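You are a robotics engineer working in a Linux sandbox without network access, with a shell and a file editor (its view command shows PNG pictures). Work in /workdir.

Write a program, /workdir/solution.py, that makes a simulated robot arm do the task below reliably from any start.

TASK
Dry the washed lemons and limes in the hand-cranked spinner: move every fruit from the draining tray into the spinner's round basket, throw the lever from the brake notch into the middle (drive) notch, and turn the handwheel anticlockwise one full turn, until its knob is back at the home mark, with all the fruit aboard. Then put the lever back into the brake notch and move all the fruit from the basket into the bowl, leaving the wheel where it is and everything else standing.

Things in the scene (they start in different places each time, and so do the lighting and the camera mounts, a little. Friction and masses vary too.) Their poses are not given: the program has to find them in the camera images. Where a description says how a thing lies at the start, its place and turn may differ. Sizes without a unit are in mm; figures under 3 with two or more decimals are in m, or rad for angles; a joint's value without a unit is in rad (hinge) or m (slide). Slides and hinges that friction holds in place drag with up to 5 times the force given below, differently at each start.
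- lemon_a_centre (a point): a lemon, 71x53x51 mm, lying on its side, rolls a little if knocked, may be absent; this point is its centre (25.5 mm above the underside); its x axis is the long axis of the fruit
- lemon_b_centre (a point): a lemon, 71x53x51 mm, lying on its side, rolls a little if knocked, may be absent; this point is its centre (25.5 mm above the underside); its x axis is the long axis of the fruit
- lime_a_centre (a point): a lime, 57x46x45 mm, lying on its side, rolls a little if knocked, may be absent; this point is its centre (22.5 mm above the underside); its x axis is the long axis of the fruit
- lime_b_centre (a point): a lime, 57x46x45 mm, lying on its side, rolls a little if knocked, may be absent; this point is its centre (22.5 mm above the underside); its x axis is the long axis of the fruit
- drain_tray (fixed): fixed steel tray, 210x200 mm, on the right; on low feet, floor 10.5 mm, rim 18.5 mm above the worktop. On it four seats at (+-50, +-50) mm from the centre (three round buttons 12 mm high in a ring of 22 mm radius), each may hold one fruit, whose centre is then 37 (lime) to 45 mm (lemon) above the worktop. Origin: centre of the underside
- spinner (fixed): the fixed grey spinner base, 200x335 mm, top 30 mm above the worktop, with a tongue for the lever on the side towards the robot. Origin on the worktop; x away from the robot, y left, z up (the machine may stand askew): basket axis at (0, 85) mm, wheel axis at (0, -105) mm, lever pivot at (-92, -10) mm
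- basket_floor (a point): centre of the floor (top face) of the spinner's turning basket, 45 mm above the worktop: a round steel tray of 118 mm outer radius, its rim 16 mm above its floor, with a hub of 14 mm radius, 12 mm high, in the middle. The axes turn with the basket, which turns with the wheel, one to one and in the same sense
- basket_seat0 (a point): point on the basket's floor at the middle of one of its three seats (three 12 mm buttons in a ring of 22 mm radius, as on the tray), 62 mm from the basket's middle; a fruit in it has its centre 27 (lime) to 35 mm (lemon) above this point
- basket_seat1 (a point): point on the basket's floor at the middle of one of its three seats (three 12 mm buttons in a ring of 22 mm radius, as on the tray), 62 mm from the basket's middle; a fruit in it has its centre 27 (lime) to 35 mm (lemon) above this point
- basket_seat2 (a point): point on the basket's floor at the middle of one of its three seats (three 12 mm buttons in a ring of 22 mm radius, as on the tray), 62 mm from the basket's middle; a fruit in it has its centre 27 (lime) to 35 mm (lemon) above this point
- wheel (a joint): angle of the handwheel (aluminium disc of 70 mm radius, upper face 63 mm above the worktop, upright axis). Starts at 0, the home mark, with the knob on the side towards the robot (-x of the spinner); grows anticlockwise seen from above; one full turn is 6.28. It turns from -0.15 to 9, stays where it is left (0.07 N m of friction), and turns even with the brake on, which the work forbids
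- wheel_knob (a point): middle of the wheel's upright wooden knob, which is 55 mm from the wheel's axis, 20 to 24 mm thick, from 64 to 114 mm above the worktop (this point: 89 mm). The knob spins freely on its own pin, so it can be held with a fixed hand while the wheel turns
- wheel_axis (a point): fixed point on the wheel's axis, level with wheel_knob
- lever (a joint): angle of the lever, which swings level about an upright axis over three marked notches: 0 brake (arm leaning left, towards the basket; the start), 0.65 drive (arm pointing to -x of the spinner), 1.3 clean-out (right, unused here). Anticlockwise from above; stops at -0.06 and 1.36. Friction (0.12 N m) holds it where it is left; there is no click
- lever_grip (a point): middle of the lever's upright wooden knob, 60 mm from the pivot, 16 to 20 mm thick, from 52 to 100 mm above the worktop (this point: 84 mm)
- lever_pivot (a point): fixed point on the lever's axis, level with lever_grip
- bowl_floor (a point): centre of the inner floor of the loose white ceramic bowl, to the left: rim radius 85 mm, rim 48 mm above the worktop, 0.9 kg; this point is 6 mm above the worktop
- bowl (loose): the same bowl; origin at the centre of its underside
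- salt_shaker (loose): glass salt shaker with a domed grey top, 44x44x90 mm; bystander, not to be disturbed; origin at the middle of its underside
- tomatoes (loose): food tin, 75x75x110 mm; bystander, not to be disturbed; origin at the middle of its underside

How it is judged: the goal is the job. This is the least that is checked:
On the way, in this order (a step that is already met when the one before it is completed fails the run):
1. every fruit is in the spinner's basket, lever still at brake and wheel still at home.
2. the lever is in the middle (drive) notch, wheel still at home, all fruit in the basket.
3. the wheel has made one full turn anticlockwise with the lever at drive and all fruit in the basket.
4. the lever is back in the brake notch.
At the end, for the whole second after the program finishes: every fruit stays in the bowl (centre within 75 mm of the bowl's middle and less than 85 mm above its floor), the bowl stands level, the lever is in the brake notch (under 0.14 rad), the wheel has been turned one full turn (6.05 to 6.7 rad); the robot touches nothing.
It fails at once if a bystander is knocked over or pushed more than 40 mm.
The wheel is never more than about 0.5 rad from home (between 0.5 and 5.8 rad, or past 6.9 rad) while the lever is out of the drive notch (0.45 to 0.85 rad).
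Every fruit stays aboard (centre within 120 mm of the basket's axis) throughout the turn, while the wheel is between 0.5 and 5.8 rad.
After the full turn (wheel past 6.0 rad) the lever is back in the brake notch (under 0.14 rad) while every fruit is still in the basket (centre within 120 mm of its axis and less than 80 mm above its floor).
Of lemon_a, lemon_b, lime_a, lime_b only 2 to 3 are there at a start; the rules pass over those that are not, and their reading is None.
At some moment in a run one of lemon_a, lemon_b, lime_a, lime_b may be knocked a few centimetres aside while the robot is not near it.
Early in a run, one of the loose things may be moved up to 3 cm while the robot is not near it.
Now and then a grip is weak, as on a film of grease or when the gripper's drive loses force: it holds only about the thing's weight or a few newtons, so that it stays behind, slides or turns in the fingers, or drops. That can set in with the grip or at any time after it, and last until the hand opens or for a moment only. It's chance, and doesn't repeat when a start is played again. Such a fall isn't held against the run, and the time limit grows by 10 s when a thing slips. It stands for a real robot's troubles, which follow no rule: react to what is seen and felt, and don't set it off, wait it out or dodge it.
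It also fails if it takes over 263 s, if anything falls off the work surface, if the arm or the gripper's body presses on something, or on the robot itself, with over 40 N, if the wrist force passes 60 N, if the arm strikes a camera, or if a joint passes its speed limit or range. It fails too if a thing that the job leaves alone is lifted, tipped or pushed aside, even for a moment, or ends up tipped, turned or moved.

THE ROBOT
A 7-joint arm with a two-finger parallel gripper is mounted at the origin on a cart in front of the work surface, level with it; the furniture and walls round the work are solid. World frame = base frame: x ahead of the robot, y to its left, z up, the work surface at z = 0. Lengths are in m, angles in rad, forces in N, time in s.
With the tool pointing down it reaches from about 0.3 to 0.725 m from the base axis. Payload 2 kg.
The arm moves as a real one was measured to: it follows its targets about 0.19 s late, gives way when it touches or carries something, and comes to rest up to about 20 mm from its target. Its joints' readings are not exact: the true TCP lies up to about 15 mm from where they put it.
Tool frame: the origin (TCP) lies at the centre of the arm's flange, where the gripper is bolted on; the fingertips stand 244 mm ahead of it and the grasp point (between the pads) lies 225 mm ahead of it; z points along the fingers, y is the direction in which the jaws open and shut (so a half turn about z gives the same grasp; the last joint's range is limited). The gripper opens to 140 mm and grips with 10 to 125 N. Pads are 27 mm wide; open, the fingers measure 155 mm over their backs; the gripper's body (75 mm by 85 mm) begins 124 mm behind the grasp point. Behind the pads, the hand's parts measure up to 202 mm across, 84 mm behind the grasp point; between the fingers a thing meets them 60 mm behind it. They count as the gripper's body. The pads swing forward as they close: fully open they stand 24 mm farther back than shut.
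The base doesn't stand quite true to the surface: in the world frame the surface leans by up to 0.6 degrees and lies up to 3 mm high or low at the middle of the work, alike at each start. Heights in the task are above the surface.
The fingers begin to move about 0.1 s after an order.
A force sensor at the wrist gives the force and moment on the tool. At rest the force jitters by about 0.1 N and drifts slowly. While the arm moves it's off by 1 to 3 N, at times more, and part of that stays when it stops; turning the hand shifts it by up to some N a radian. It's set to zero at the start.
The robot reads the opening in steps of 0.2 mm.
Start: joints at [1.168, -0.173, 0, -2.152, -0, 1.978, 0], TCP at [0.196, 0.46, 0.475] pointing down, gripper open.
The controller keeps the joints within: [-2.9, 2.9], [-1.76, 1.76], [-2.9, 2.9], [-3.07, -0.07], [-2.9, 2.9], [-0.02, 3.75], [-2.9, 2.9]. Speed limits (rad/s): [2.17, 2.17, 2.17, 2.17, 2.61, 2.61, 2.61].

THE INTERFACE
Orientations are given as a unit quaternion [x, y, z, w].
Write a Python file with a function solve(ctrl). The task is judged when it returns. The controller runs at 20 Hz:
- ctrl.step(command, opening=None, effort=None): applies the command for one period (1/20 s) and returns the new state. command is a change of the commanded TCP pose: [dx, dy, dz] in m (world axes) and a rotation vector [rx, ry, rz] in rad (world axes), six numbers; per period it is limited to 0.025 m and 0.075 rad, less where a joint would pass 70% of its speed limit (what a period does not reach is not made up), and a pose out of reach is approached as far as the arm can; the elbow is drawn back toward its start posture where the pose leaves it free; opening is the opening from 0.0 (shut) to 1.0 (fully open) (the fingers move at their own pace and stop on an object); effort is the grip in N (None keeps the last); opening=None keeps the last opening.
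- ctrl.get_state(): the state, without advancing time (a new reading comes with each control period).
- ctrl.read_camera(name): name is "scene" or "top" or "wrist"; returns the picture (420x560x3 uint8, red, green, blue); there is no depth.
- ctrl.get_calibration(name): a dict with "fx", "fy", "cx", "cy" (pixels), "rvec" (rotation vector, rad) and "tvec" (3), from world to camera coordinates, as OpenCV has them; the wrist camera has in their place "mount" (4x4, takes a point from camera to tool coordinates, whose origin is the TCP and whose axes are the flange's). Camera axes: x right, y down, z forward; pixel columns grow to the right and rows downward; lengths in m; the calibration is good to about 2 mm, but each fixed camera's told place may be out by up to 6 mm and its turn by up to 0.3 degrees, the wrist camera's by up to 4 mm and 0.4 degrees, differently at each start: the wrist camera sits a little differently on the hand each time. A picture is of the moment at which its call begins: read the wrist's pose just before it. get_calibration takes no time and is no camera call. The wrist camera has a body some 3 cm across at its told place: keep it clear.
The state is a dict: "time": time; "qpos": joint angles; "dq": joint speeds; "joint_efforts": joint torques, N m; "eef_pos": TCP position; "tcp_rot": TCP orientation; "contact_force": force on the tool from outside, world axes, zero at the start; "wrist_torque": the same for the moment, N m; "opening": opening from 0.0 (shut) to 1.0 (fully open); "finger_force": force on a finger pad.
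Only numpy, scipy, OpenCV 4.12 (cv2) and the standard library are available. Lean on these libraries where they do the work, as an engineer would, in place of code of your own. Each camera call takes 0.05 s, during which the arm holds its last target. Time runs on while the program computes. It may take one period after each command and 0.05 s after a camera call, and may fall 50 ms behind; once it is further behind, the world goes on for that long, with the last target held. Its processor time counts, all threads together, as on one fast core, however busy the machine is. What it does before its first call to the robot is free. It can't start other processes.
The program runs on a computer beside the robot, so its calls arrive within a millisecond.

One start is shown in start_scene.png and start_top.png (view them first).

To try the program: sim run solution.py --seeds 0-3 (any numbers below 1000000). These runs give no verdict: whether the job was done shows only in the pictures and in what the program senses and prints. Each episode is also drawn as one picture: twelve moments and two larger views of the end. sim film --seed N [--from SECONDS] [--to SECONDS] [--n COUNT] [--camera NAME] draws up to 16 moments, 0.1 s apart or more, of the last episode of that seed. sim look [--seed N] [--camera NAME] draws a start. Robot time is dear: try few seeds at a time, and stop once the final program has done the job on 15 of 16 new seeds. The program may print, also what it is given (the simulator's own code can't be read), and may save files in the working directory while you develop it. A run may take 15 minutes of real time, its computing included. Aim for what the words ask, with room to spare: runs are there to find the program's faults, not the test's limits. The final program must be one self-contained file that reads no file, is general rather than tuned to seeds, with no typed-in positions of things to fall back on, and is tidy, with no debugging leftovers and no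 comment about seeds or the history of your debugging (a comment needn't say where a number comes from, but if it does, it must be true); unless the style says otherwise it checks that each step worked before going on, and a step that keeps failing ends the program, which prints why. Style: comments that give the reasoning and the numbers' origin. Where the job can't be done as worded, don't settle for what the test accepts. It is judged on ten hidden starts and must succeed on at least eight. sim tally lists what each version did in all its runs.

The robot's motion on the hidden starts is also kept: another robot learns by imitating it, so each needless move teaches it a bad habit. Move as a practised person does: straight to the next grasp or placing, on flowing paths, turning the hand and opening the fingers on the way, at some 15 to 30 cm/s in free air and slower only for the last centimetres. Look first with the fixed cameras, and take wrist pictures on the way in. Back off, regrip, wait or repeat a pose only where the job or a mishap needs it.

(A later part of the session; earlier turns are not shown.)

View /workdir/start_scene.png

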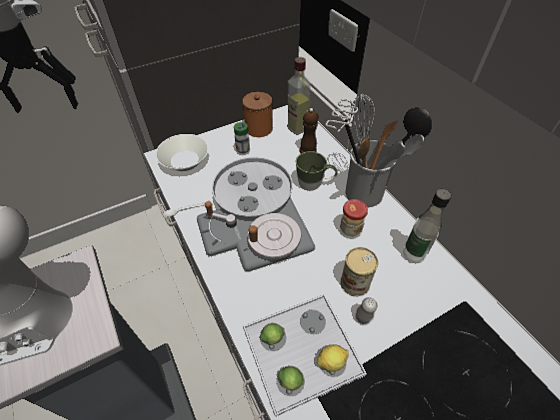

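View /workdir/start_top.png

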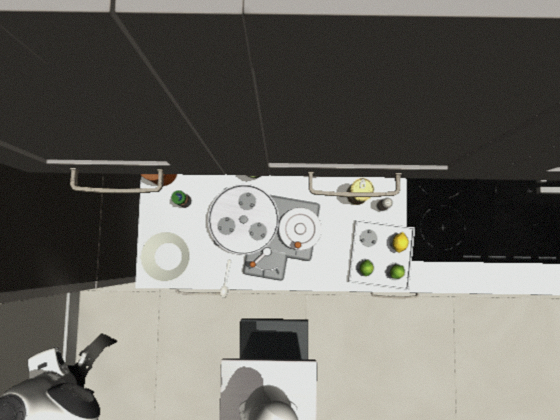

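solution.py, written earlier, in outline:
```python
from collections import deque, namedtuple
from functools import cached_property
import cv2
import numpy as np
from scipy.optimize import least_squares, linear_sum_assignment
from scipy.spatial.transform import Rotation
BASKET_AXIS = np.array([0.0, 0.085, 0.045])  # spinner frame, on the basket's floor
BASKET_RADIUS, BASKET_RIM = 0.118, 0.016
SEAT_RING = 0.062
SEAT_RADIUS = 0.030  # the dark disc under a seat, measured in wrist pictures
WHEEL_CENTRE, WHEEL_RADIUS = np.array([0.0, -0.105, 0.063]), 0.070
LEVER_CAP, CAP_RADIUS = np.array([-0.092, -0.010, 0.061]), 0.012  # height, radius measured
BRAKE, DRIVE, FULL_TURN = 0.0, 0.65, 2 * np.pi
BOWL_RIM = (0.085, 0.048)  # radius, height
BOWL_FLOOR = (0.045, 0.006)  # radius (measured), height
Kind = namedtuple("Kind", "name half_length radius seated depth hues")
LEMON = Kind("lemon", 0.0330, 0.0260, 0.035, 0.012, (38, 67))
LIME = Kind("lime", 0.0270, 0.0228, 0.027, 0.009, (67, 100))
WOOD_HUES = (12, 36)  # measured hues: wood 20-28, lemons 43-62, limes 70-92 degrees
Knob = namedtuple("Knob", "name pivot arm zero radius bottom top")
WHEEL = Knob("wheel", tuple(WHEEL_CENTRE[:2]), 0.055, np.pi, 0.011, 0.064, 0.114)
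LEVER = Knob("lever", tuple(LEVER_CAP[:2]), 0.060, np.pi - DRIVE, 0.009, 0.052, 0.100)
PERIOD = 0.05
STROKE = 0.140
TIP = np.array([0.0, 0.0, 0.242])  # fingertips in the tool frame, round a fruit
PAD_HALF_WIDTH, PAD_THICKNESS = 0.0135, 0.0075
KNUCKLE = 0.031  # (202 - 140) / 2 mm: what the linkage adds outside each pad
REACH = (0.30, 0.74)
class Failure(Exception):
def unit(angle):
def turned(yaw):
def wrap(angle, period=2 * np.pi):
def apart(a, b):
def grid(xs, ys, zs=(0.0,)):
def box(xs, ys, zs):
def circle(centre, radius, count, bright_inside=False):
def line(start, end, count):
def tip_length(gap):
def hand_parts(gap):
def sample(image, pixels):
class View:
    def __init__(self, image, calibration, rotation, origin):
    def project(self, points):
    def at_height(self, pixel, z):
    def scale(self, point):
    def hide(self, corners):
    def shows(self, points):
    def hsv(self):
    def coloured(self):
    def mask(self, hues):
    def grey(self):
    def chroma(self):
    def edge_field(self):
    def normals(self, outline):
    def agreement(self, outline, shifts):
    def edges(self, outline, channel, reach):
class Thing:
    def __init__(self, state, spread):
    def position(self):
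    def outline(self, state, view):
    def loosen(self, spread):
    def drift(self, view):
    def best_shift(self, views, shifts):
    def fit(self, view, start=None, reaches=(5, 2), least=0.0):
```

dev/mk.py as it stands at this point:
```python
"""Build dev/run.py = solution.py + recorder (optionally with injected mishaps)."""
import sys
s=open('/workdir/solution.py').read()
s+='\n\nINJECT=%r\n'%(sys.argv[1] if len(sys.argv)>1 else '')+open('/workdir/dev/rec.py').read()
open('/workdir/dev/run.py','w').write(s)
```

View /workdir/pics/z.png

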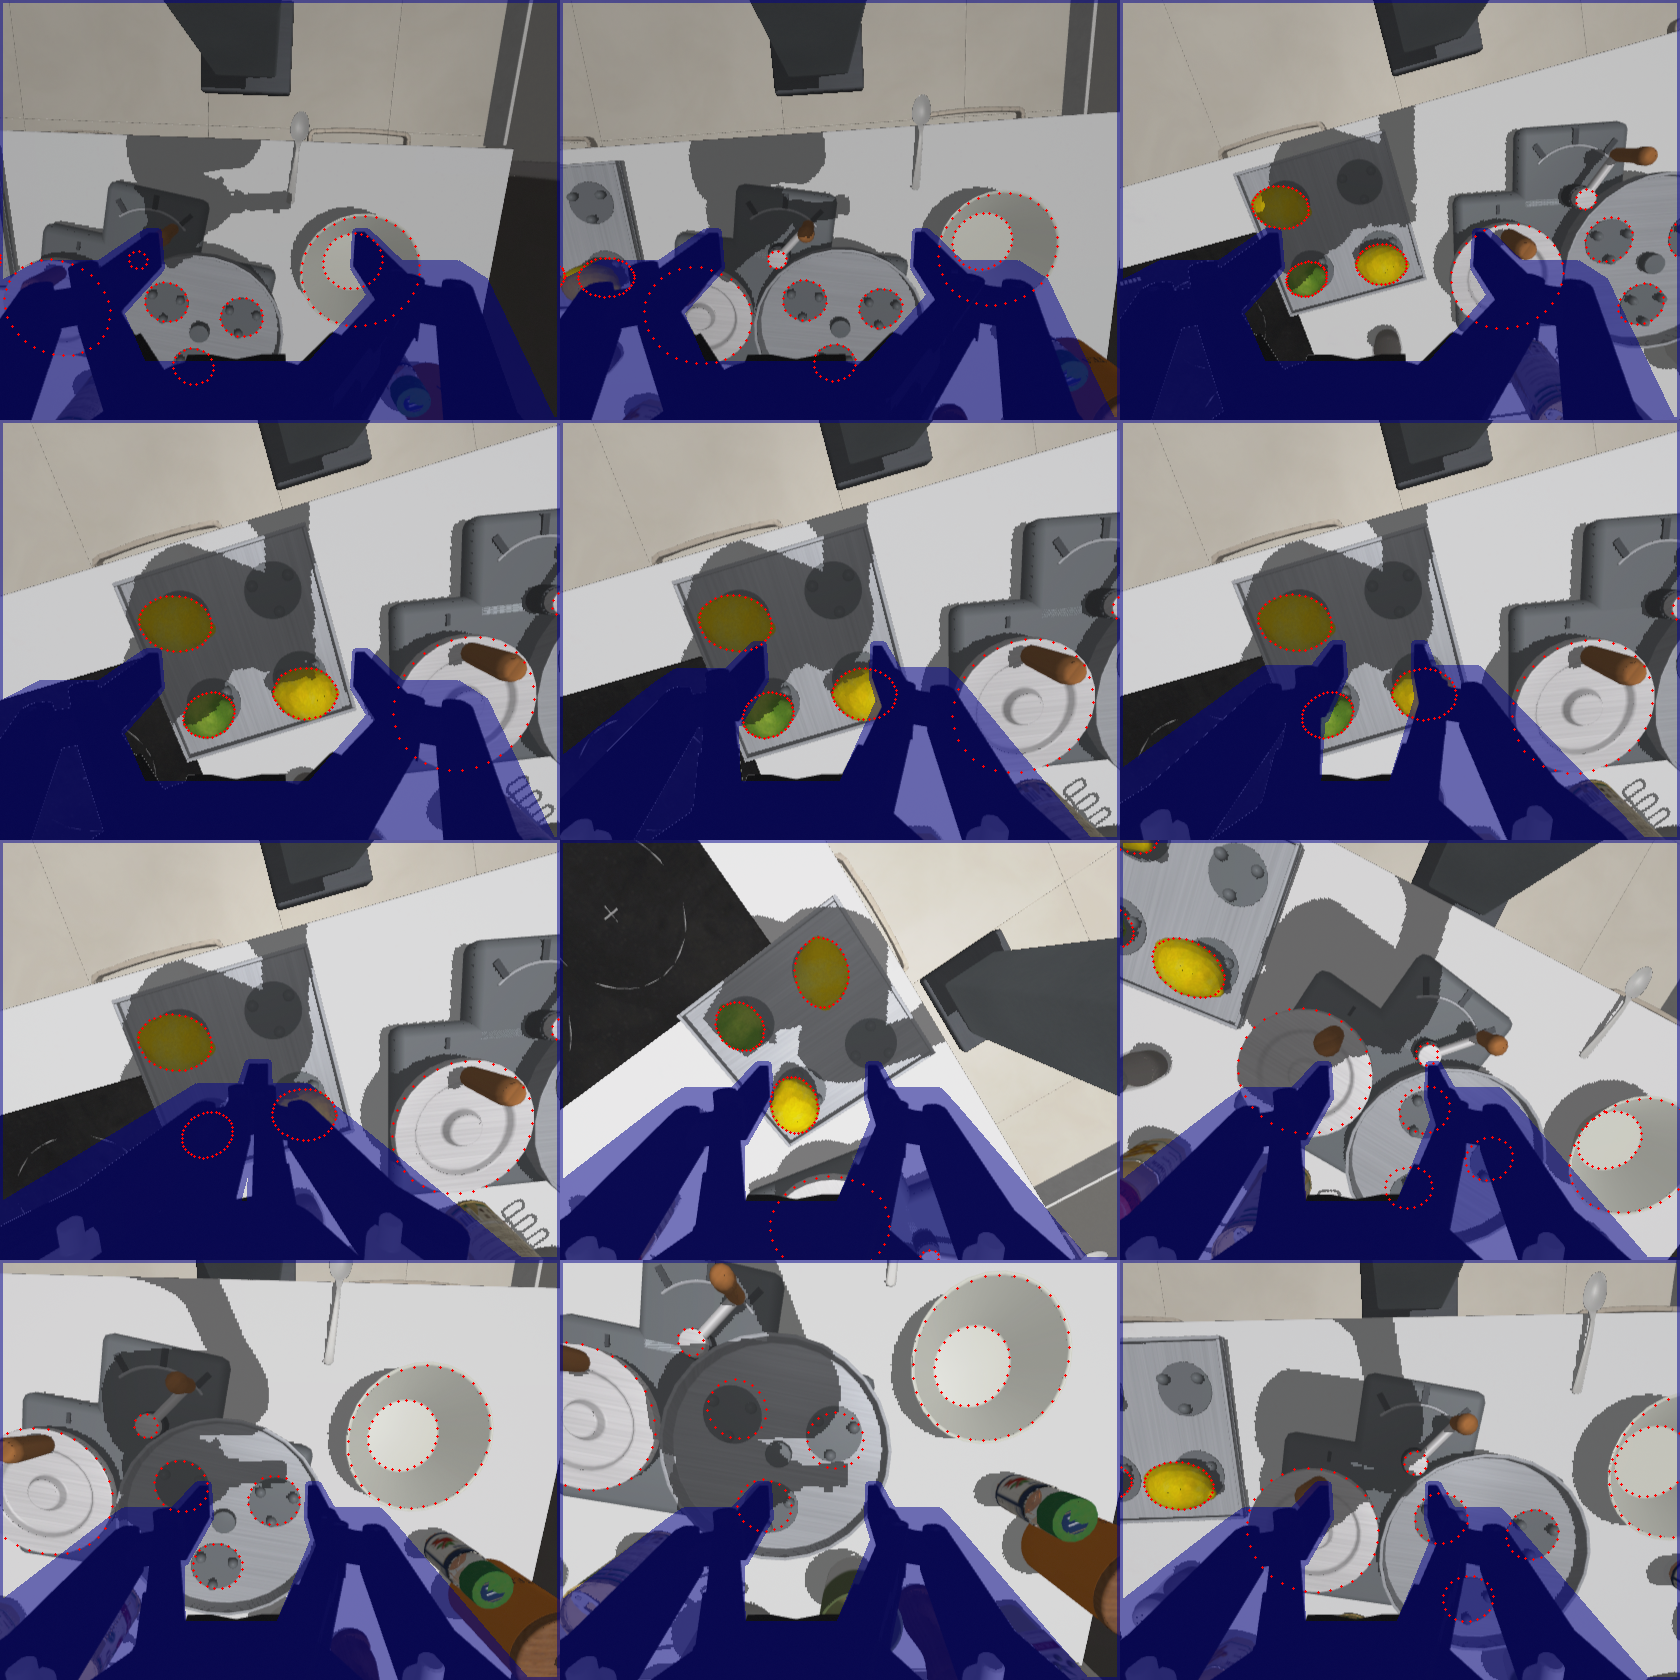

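```bash
cd /workdir; python3 dev/mk.py; time sim run dev/run.py --seeds 0; cat data/ev_0.txt
```

```text
seed 0: stopped at 67.18 s: the program stopped with an error, or used up its computing time (67.18 s, 0.18 s of it while the program computed)
  peaks (forces smoothed over 0.04 s; joint_speed as a share of its limit): {'wrist_N': 23.17, 'joint_speed': 0.58}
  printed:
    Traceback (most recent call last):
      File "/workdir/dev/run.py", line 1215, in solve
        pickle.dump(L,fh);fh.close();open('/workdir/data/ev_%d.txt'%k,'w').write('\n'.join(L['ev'])+'\n');builtins.print('log',k)
        ~~~~~~~~~~~^^^^^^
    OSError: [Errno 27] File too large
    66.98 !! done: the fruit is spun and lies in the bowl
seed 0 drawn, picture: /workdir/pics/film_18_0.png
1 run

real	4m0.564s
user	0m0.059s
sys	0m0.005s
cat: data/ev_0.txt: No such file or directory
```

View /workdir/pics/film_18_0.png

```bash
cd /workdir; ls -la data/run* data/probe*; df -h /workdir; wc -l solution.py
```

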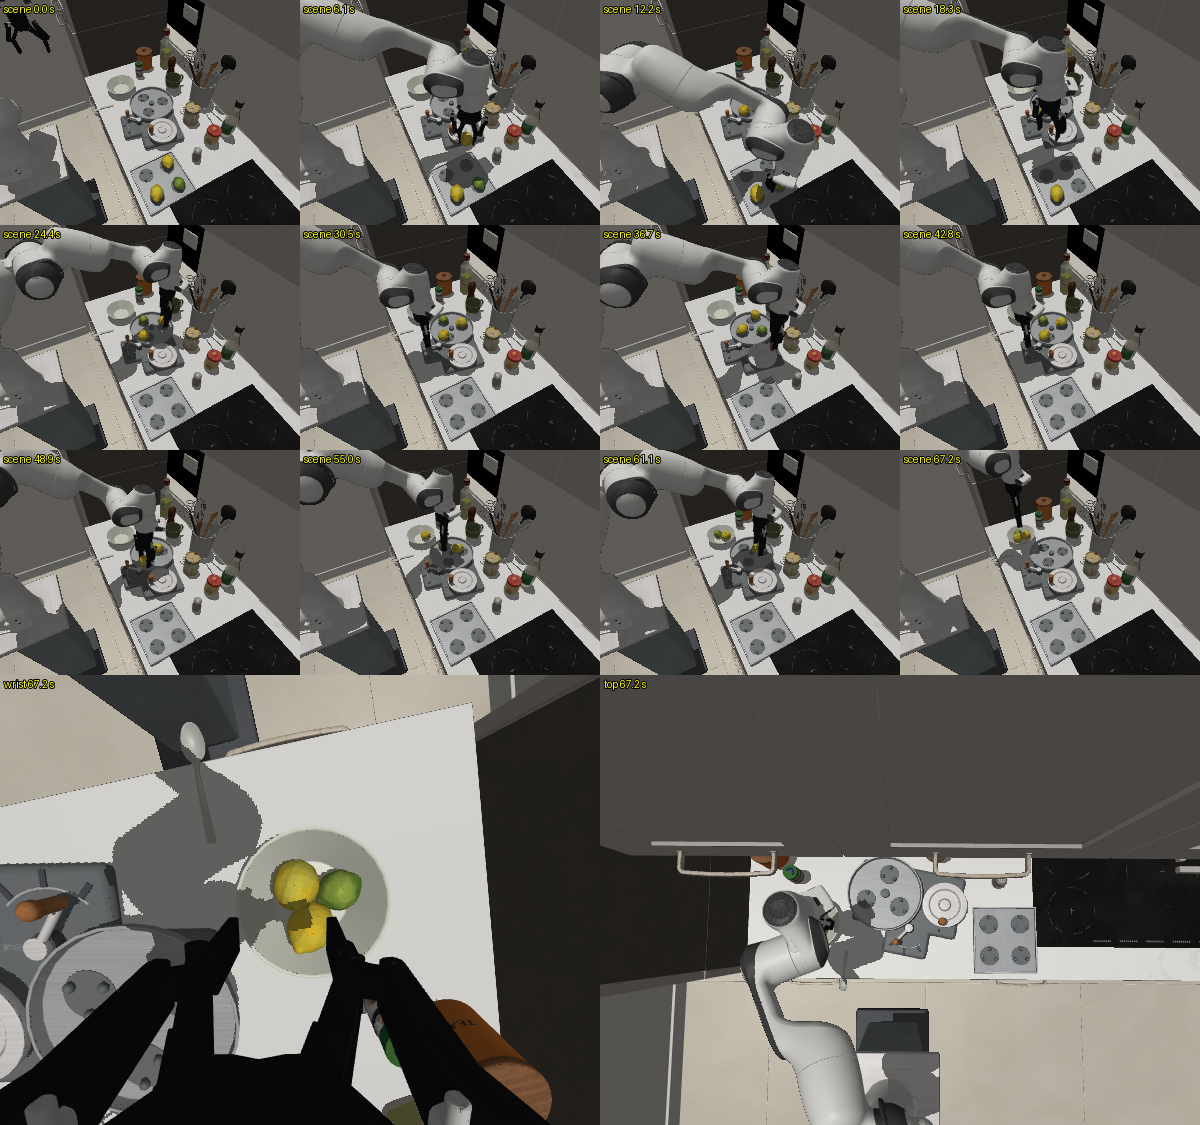

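```text
-rw-r--r-- 1 agent agent 37235943 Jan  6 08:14 data/probe_0.pkl
-rw-r--r-- 1 agent agent 67108864 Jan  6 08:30 data/run_0.pkl
Filesystem      Size  Used Avail Use% Mounted on
/dev/vda        252G  2.4G   79G   3% /
1165 solution.py
```

```bash
cd /workdir; rm data/run_0.pkl; python3 - <<'E'
s=open('dev/rec.py').read()
s=s.replace("    pickle.dump(L,fh);","""    P=L.pop('pics');L['n']=(len(P)+59)//60
    for i in range(L['n']): pickle.dump(P[i*60:i*60+60],open('/workdir/data/pic_%d_%d.pkl'%(k,i),'wb'))
    pickle.dump(L,fh);""")
open('dev/rec.py','w').write(s)
E
cat > dev/ld.py <<'E'
import sys;sys.path.insert(0,'/workdir')
from solution import *
import pickle,time
np.set_printoptions(precision=1,suppress=True,linewidth=220)
def load(k,pics=True):
    L=pickle.load(open(f'/workdir/data/run_{k}.pkl','rb'))
    if pics: L['pics']=[p for i in range(L['n']) for p in pickle.load(open(f'/workdir/data/pic_{k}_{i}.pkl','rb'))]
    return L
def wview(L,look,hide=True):
    n,st,im=L['pics'][look['pic']];M=look['mount'];R=Rotation.from_quat(st['tcp_rot']).as_matrix()
    v=View(im,L['cal']['wrist'],R@M[:3,:3],st['eef_pos']+R@M[:3,3])
    parts=hand_parts(st['opening']*STROKE)
    if look['hold'] is not None: parts.append(TIP+box((-.038,.038),(-.028,.028),(-.01,)))
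    for p in parts: v.hide(st['eef_pos']+p@R.T)
    v.st=st
    return v
def overlay(L,look):
    v=wview(L,look);im=v.image[:,:,::-1].copy();sp=Spinner(0);sp.state=look['sp'];b=Bowl();b.state=look['bowl'];th=[sp,b]
    for i,(n,s,seen,lost) in enumerate(look['fruit']):
        if i!=look['hold']: f=Fruit(LEMON if n=='lemon' else LIME,s[:3],s[3]);f.state[:len(s)]=s;f.col=(255,0,255) if seen else (255,255,0) if lost else (255,0,0);th.append(f)
    for t in th:
        for q in v.project(t.outline(t.state,v)[0]):
            if abs(q).max()<2000:cv2.circle(im,tuple(q.round().astype(int).tolist()),1,getattr(t,'col',(0,0,255)),-1)
    for K,a in((WHEEL,sp.state[6]),(LEVER,look['lever'])):
        for q in v.project(circle(sp.knob_point(K,a,K.top-K.radius),K.radius,12)[0]):
            if abs(q).max()<2000:cv2.circle(im,tuple(q.round().astype(int).tolist()),1,(0,255,0),-1)
    cv2.putText(im,'%.2f'%look['t'],(5,20),0,.7,(0,0,255),2)
    return im
def sheet(ims,name='/workdir/pics/z.png',c=3):
    ims=list(ims)
    while len(ims)%c:ims.append(ims[0]*0)
    cv2.imwrite(name,np.vstack([np.hstack(ims[i:i+c]) for i in range(0,len(ims),c)]))
if __name__=='__main__':
    L=load(int(sys.argv[1]));ts=[float(x) for x in sys.argv[2:]]
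    sheet([overlay(L,min(L['looks'],key=lambda l:abs(l['t']-t))) for t in ts],c=3 if len(ts)<=12 else 4)
E
python3 dev/mk.py; time sim run dev/run.py --seeds 1-3; tail -n 100 data/ev_*.txt
```

```text
seed 1: ran (69.48 s, 0.28 s of it while the program computed)
  peaks (forces smoothed over 0.04 s; joint_speed as a share of its limit): {'wrist_N': 25.01, 'joint_speed': 0.58}
  printed:
    67.91 !! done: the fruit is spun and lies in the bowl
    log 1
seed 2: ran (70.22 s, 0.47 s of it while the program computed)
  peaks (forces smoothed over 0.04 s; joint_speed as a share of its limit): {'wrist_N': 23.15, 'joint_speed': 0.52}
  printed:
    68.63 !! done: the fruit is spun and lies in the bowl
    log 2
seed 3: ran (53.85 s, 0.3 s of it while the program computed)
  peaks (forces smoothed over 0.04 s; joint_speed as a share of its limit): {'wrist_N': 24.6, 'joint_speed': 0.56}
  printed:
    52.26 !! done: the fruit is spun and lies in the bowl
    log 0
seed 1 drawn, picture: /workdir/pics/film_21_1.png
seed 2 drawn, picture: /workdir/pics/film_21_2.png
seed 3 drawn, picture: /workdir/pics/film_21_3.png
3 run
==> data/ev_0.txt <==
5.16 travel 0.5 pose [ 444.8 -328.9   29.8 1106.6] err [ 5.2  0.4  0.5 11.2] F [ 0.2 -0.3 -0.6]
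5.46 pick lime True [ 439.5 -329.3   38.3 1095.4] [-0.9  4.6 42.6] F [ 0.1 -0.3  0.1]
8.81 travel 2.1 pose [568.9 -12.5  76.9  14. ] err [ 3.1 -2.9  2.1 -4.6] F [ 0.2 -0.9 -0.9]
9.11 placed; wheel 0.004
12.91 travel 1.4 pose [ 541.3 -435.2   38.3 -537.5] err [ 2.3 -1.2  1.4  2.3] F [ 0.1 -0.7 -0.6]
13.21 pick lemon True [ 539.  -433.9   48.9 2594.2] [ 0.  10.5 48.1] F [ 0.1 -0.7 -0. ]
16.66 travel -6.3 pose [563.6  94.   69.6  12.6] err [ 0.8 -4.8 -6.3 -3.1] F [-0.8 -2.6  1.9]
16.96 placed; wheel -0.002
19.61 travel 0.5 pose [ 461.5  -12.4   78.  -650.5] err [ 6.7  0.2  0.5 -1.5] F [-0.2 -1.2 -0.3]
23.26 swing lever True 0.621 gap 16.9 F [17.4  6.7 -9.5] trim [-40.  -24.    2.1 -19.5  62.9  16.7]
23.61 set lever 0.581
26.01 travel 5.2 pose [ 550.  -148.5  100.3    8.4] err [11.1 -2.   5.2 -0.3] F [ 0.4 -0.5 -0.8]
31.41 swing wheel True 6.270 gap 20.1 F [ 9.   2.  21.3] trim [-40.   -5.9 -40.   25.6 107.5  11.8]
31.76 set wheel 6.260
34.26 travel 0.4 pose [451.4 -50.9  73.9 -75.5] err [  8.3  -1.    0.4 -23.6] F [ 0.3 -0.6 -0.4]
36.96 swing lever True 0.025 gap 17.1 F [ 12.2 -15.7  -5.5] trim [-32.2  25.5  -2.1   8.4  76.1 -14.9]
37.31 set lever 0.055
40.21 travel 0.3 pose [569.6  -6.8  59.2 442. ] err [3.1 0.6 0.3 3.5] F [-0.1 -0.6 -0.3]
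40.51 pick lime True [566.6  -7.5  67.9  48.5] [-0.5  6.3 43.3] F [ 0.6  0.5 -1.2]
43.46 travel 1.2 pose [561.6 318.6  25.3   6.5] err [-0.7  1.  -0.7 -2.4] F [-1.5 -1.6  2.8]
43.76 placed; wheel 6.374
46.66 travel -0.5 pose [562.7  94.   67.3  78.4] err [ 7.1 -0.9 -0.5  0.2] F [ 0.  -1.  -0.4]
46.96 pick lemon True [555.5  94.9  79.8  78.2] [-7.7 10.2 48.6] F [ 0.4 -0.7 -0.6]
49.71 travel 3.6 pose [ 524.2  300.5   23.7 1029.4] err [ 1.3  3.1 -1.7 19.9] F [-0.5 -0.8  5.5]
50.01 placed; wheel 6.396
52.21 travel -1.1 pose [ 524.1  298.4  156.3 1001.7] err [ 1.3  1.  -1.1 -7.8] F [-0.1 -0.3 -0.4]
52.26 !! done: the fruit is spun and lies in the bowl

==> data/ev_1.txt <==
5.21 travel 1.4 pose [  544.4  -325.5    35.  -1104.9] err [  3.6   0.5   1.4 -11.7] F [-2.4  1.9  0.4]
5.51 pick lemon True [ 540.8 -325.9   45.6 2052.4] [ 1.2 10.6 50.2] F [-2.2  1.7  0.5]
8.86 travel 0.3 pose [577.2  14.3  76.5 178.7] err [ 4.6  0.2  0.3 15.7] F [-1.8 -0.2 -0.7]
9.16 placed; wheel 0.004
12.96 travel 2.0 pose [ 542.3 -423.4   33.  1240.9] err [ 1.8 -3.   2.   4.6] F [0.5 0.2 0.2]
13.31 pick lime True [ 540.4 -420.5   40.  1236.3] [ 0.4  3.7 42.9] F [0.6 0.3 0.4]
17.36 travel 1.9 pose [561.  122.3  76.8 161.7] err [5.3 0.  1.9 0.3] F [-1.3 -0.3 -0.8]
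17.66 placed; wheel 0.001
21.41 travel -1.7 pose [ 441.3 -423.8   28.6  443.6] err [ 0.5  0.3 -1.7 20.6] F [-1.1 -0.3 -0.7]
21.76 pick lime True [  440.8  -424.1    39.3 -2718.6] [-0.9  6.2 42.9] F [-2.7  1.7  0.9]
25.81 travel 0.9 pose [660.9  84.   76.2 161.7] err [4.  0.4 0.9 0.5] F [-1.6  0.3 -0.4]
26.11 placed; wheel 0.000
28.86 travel 0.8 pose [ 472.1   -8.8   77.1 -463.5] err [ 7.5  0.9  0.8 -0.2] F [-2.5  0.6 -0.1]
32.31 swing lever True 0.626 gap 17.1 F [14.4 15.  -1.6] trim [-40.  -32.2  -8.4 -12.1  87.5  -4.4]
32.66 set lever 0.616
35.06 travel 6.0 pose [ 582.2 -127.4   98.   167.8] err [11.3 -1.2  6.  -0.9] F [-1.2 -0.1  0.2]
40.41 swing wheel True 6.270 gap 20.3 F [ 7.1  3.8 22.4] trim [-40.   -7.2 -40.   16.1  99.4  13.1]
40.76 set wheel 6.310
43.26 travel 0.5 pose [469.1 -46.9  74.9 134.2] err [  8.6  -0.5   0.5 -20.6] F [-2.   0.2 -0.2]
46.51 swing lever True 0.024 gap 17.1 F [ 14.2 -15.2  -6.9] trim [-40.   32.5  -2.9   8.3  82.1  -6.1]
46.86 set lever 0.054
48.86 travel -9.4 pose [576.3  19.8  52.4 339.6] err [ 1.3  3.9 -9.3 -1.9] F [-1.5  0.   0.1]
49.16 pick lemon True [574.9  16.   73.8  42.4] [-9.3 11.7 50.2] F [-0.9 -0.6 -0.3]
51.96 travel 11.6 pose [584.1 322.4  40.3 155.1] err [ 1.9 -1.4 -2.9 -4. ] F [-3.8 -0.5  8. ]
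52.26 placed; wheel 6.378
55.71 travel 1.2 pose [555.  118.5  62.9 596.8] err [ 5.2  0.5  1.2 -8.2] F [-0.5 -0.   0.3]
55.96 pick lime True [549.8 117.9  70.7 605. ] [-6.3  5.3 43.1] F [-0.3  0.5  0.6]
58.96 travel -2.2 pose [534.  304.1  36.  659.2] err [ 1.2  0.4 -2.2 -2. ] F [-0.7 -0.2 -0.6]
59.26 placed; wheel 6.371
62.46 travel 1.6 pose [654.1  88.2  63.4 151.1] err [ 4.6  0.1  1.6 -6.9] F [-1.3 -0.  -0.1]
62.76 pick lime True [ 649.5   88.1   70.8 3299.6] [-1.   5.7 43.5] F [-0.5 -0.5  0. ]
65.26 travel 8.3 pose [583.9 323.8  60.9 164.1] err [ 9.2  3.1  0.5 -2.2] F [-1.2 -0.2  5.4]
65.56 placed; wheel 6.365
67.86 travel 0.5 pose [576.4 322.  157.9 156.3] err [  1.7   1.4   0.5 -10. ] F [-1.5 -0.1  0.3]
67.91 !! done: the fruit is spun and lies in the bowl

==> data/ev_2.txt <==
5.48 travel -2.1 pose [ 558.2 -344.3   31.1 -614.8] err [ 6.  -0.9 -2.1 -2.7] F [-1.2 -0.  -0. ]
5.78 pick lime True [ 552.2 -343.5   42.2 2529.5] [-1.1  7.4 43.1] F [-0.7 -0.3  0.6]
8.68 travel -5.8 pose [ 597.9   22.8   65.5 -185.2] err [ 2.1 -4.6 -5.7 -2.5] F [-1.3 -1.2  1.1]
8.98 placed; wheel -0.001
12.93 travel -0.6 pose [ 450.3 -438.6   28.5 -802.6] err [ 2.6 -0.6 -0.6 -7.5] F [-1.   0.  -0.7]
13.28 pick lime True [ 447.7 -438.    38.1 2346.6] [-1.8  2.8 43.1] F [-1.  -0.1  0.9]
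17.48 travel -0.9 pose [ 617.8  134.    73.9 -180.9] err [ 4.6  0.3 -0.9  2.8] F [-0.4 -0.5 -1.1]
17.78 placed; wheel 0.036
22.13 travel 0.3 pose [ 549.8 -440.8   39.3 -238.4] err [ 4.  -0.5  0.3  5.9] F [-0.6 -0.7  0.3]
22.43 pick lemon True [ 545.8 -440.3   50.9 2897.3] [-2.2 10.4 49.9] F [-0.2 -1.4 -0.3]
26.38 travel -0.2 pose [ 702.    67.    77.3 -183.4] err [ 4.1  0.5 -0.2  3. ] F [-0.9 -0.8 -1.2]
26.68 placed; wheel 0.036
29.43 travel -0.8 pose [ 487.    40.1   72.4 -752.4] err [  6.8   1.1  -0.8 -15.2] F [-1.  -0.3  0.3]
32.93 swing lever True 0.598 gap 17.1 F [14.8  9.2 -5.9] trim [-40.  -24.6  -0.5 -18.4  87.8   3.5]
33.28 set lever 0.588
35.68 travel 2.9 pose [ 556.5 -107.5   93.9 -185.7] err [11.3 -1.9  2.9 -0.6] F [ 0.1 -0.3  0.1]
41.23 swing wheel True 6.259 gap 20.5 F [ 8.2 -0.1 21.3] trim [-40.    1.8 -40.   18.2 100.7  16.3]
41.58 set wheel 6.313
44.08 travel 0.8 pose [ 475.     8.2   74.  -220.4] err [  6.8  -1.5   0.8 -19.7] F [-0.3 -0.6 -0.2]
46.33 swing lever True 0.025 gap 17.1 F [  5.8 -10.5  -1.3] trim [-20.1  20.4  -2.4  -1.   53.1 -24.6]
46.68 set lever 0.055
49.78 travel -1.1 pose [597.2  28.3  61.3 -84.8] err [ 3.6  0.1 -1.1  4.2] F [-0.8 -0.3 -0.3]
50.08 pick lime True [593.5  28.1  71.4 -81. ] [-1.1  7.  42.9] F [-0.4 -0.4  0.6]
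52.83 travel 10.7 pose [ 512.3  299.1   32.3 -190.8] err [ 6.8  2.7 -0.6 -3. ] F [-2.  -2.2  6.3]
53.13 placed; wheel 6.315
55.88 travel 2.8 pose [616.9 136.5  64.2 177.7] err [ 7.2  1.3  2.8 11.7] F [-0.2 -0.5  0.8]
56.13 pick lime True [609.7 135.2  70.4 166. ] [-3.6  5.3 42.9] F [-0.1 -0.5  0.6]
59.33 travel -0.8 pose [ 468.2  325.5   31.2 -200.6] err [ 2.9  1.1 -0.8 -4.1] F [-1.1 -0.4 -0.2]
59.63 placed; wheel 6.348
62.93 travel 0.5 pose [ 700.3   65.5   67.5 -180.8] err [ 3.9 -0.6  0.5 -1.9] F [-0.4 -0.2 -0.1]
63.23 pick lemon True [ 696.4   66.1   79.  -180.2] [ 1.1  9.8 49.2] F [-0.8 -0.3 -0.1]
66.08 travel 3.3 pose [462.8 275.5  26.4 828.6] err [ 2.5  3.3 -2.8 27.4] F [1.1 1.5 1.2]
66.38 placed; wheel 6.358
68.58 travel -1.4 pose [459.7 272.2 153.5 787. ] err [ -0.6  -0.1  -1.4 -14.2] F [-0.1 -0.3  0. ]
68.63 !! done: the fruit is spun and lies in the bowl

real	5m45.196s
user	0m0.036s
sys	0m0.021s
```

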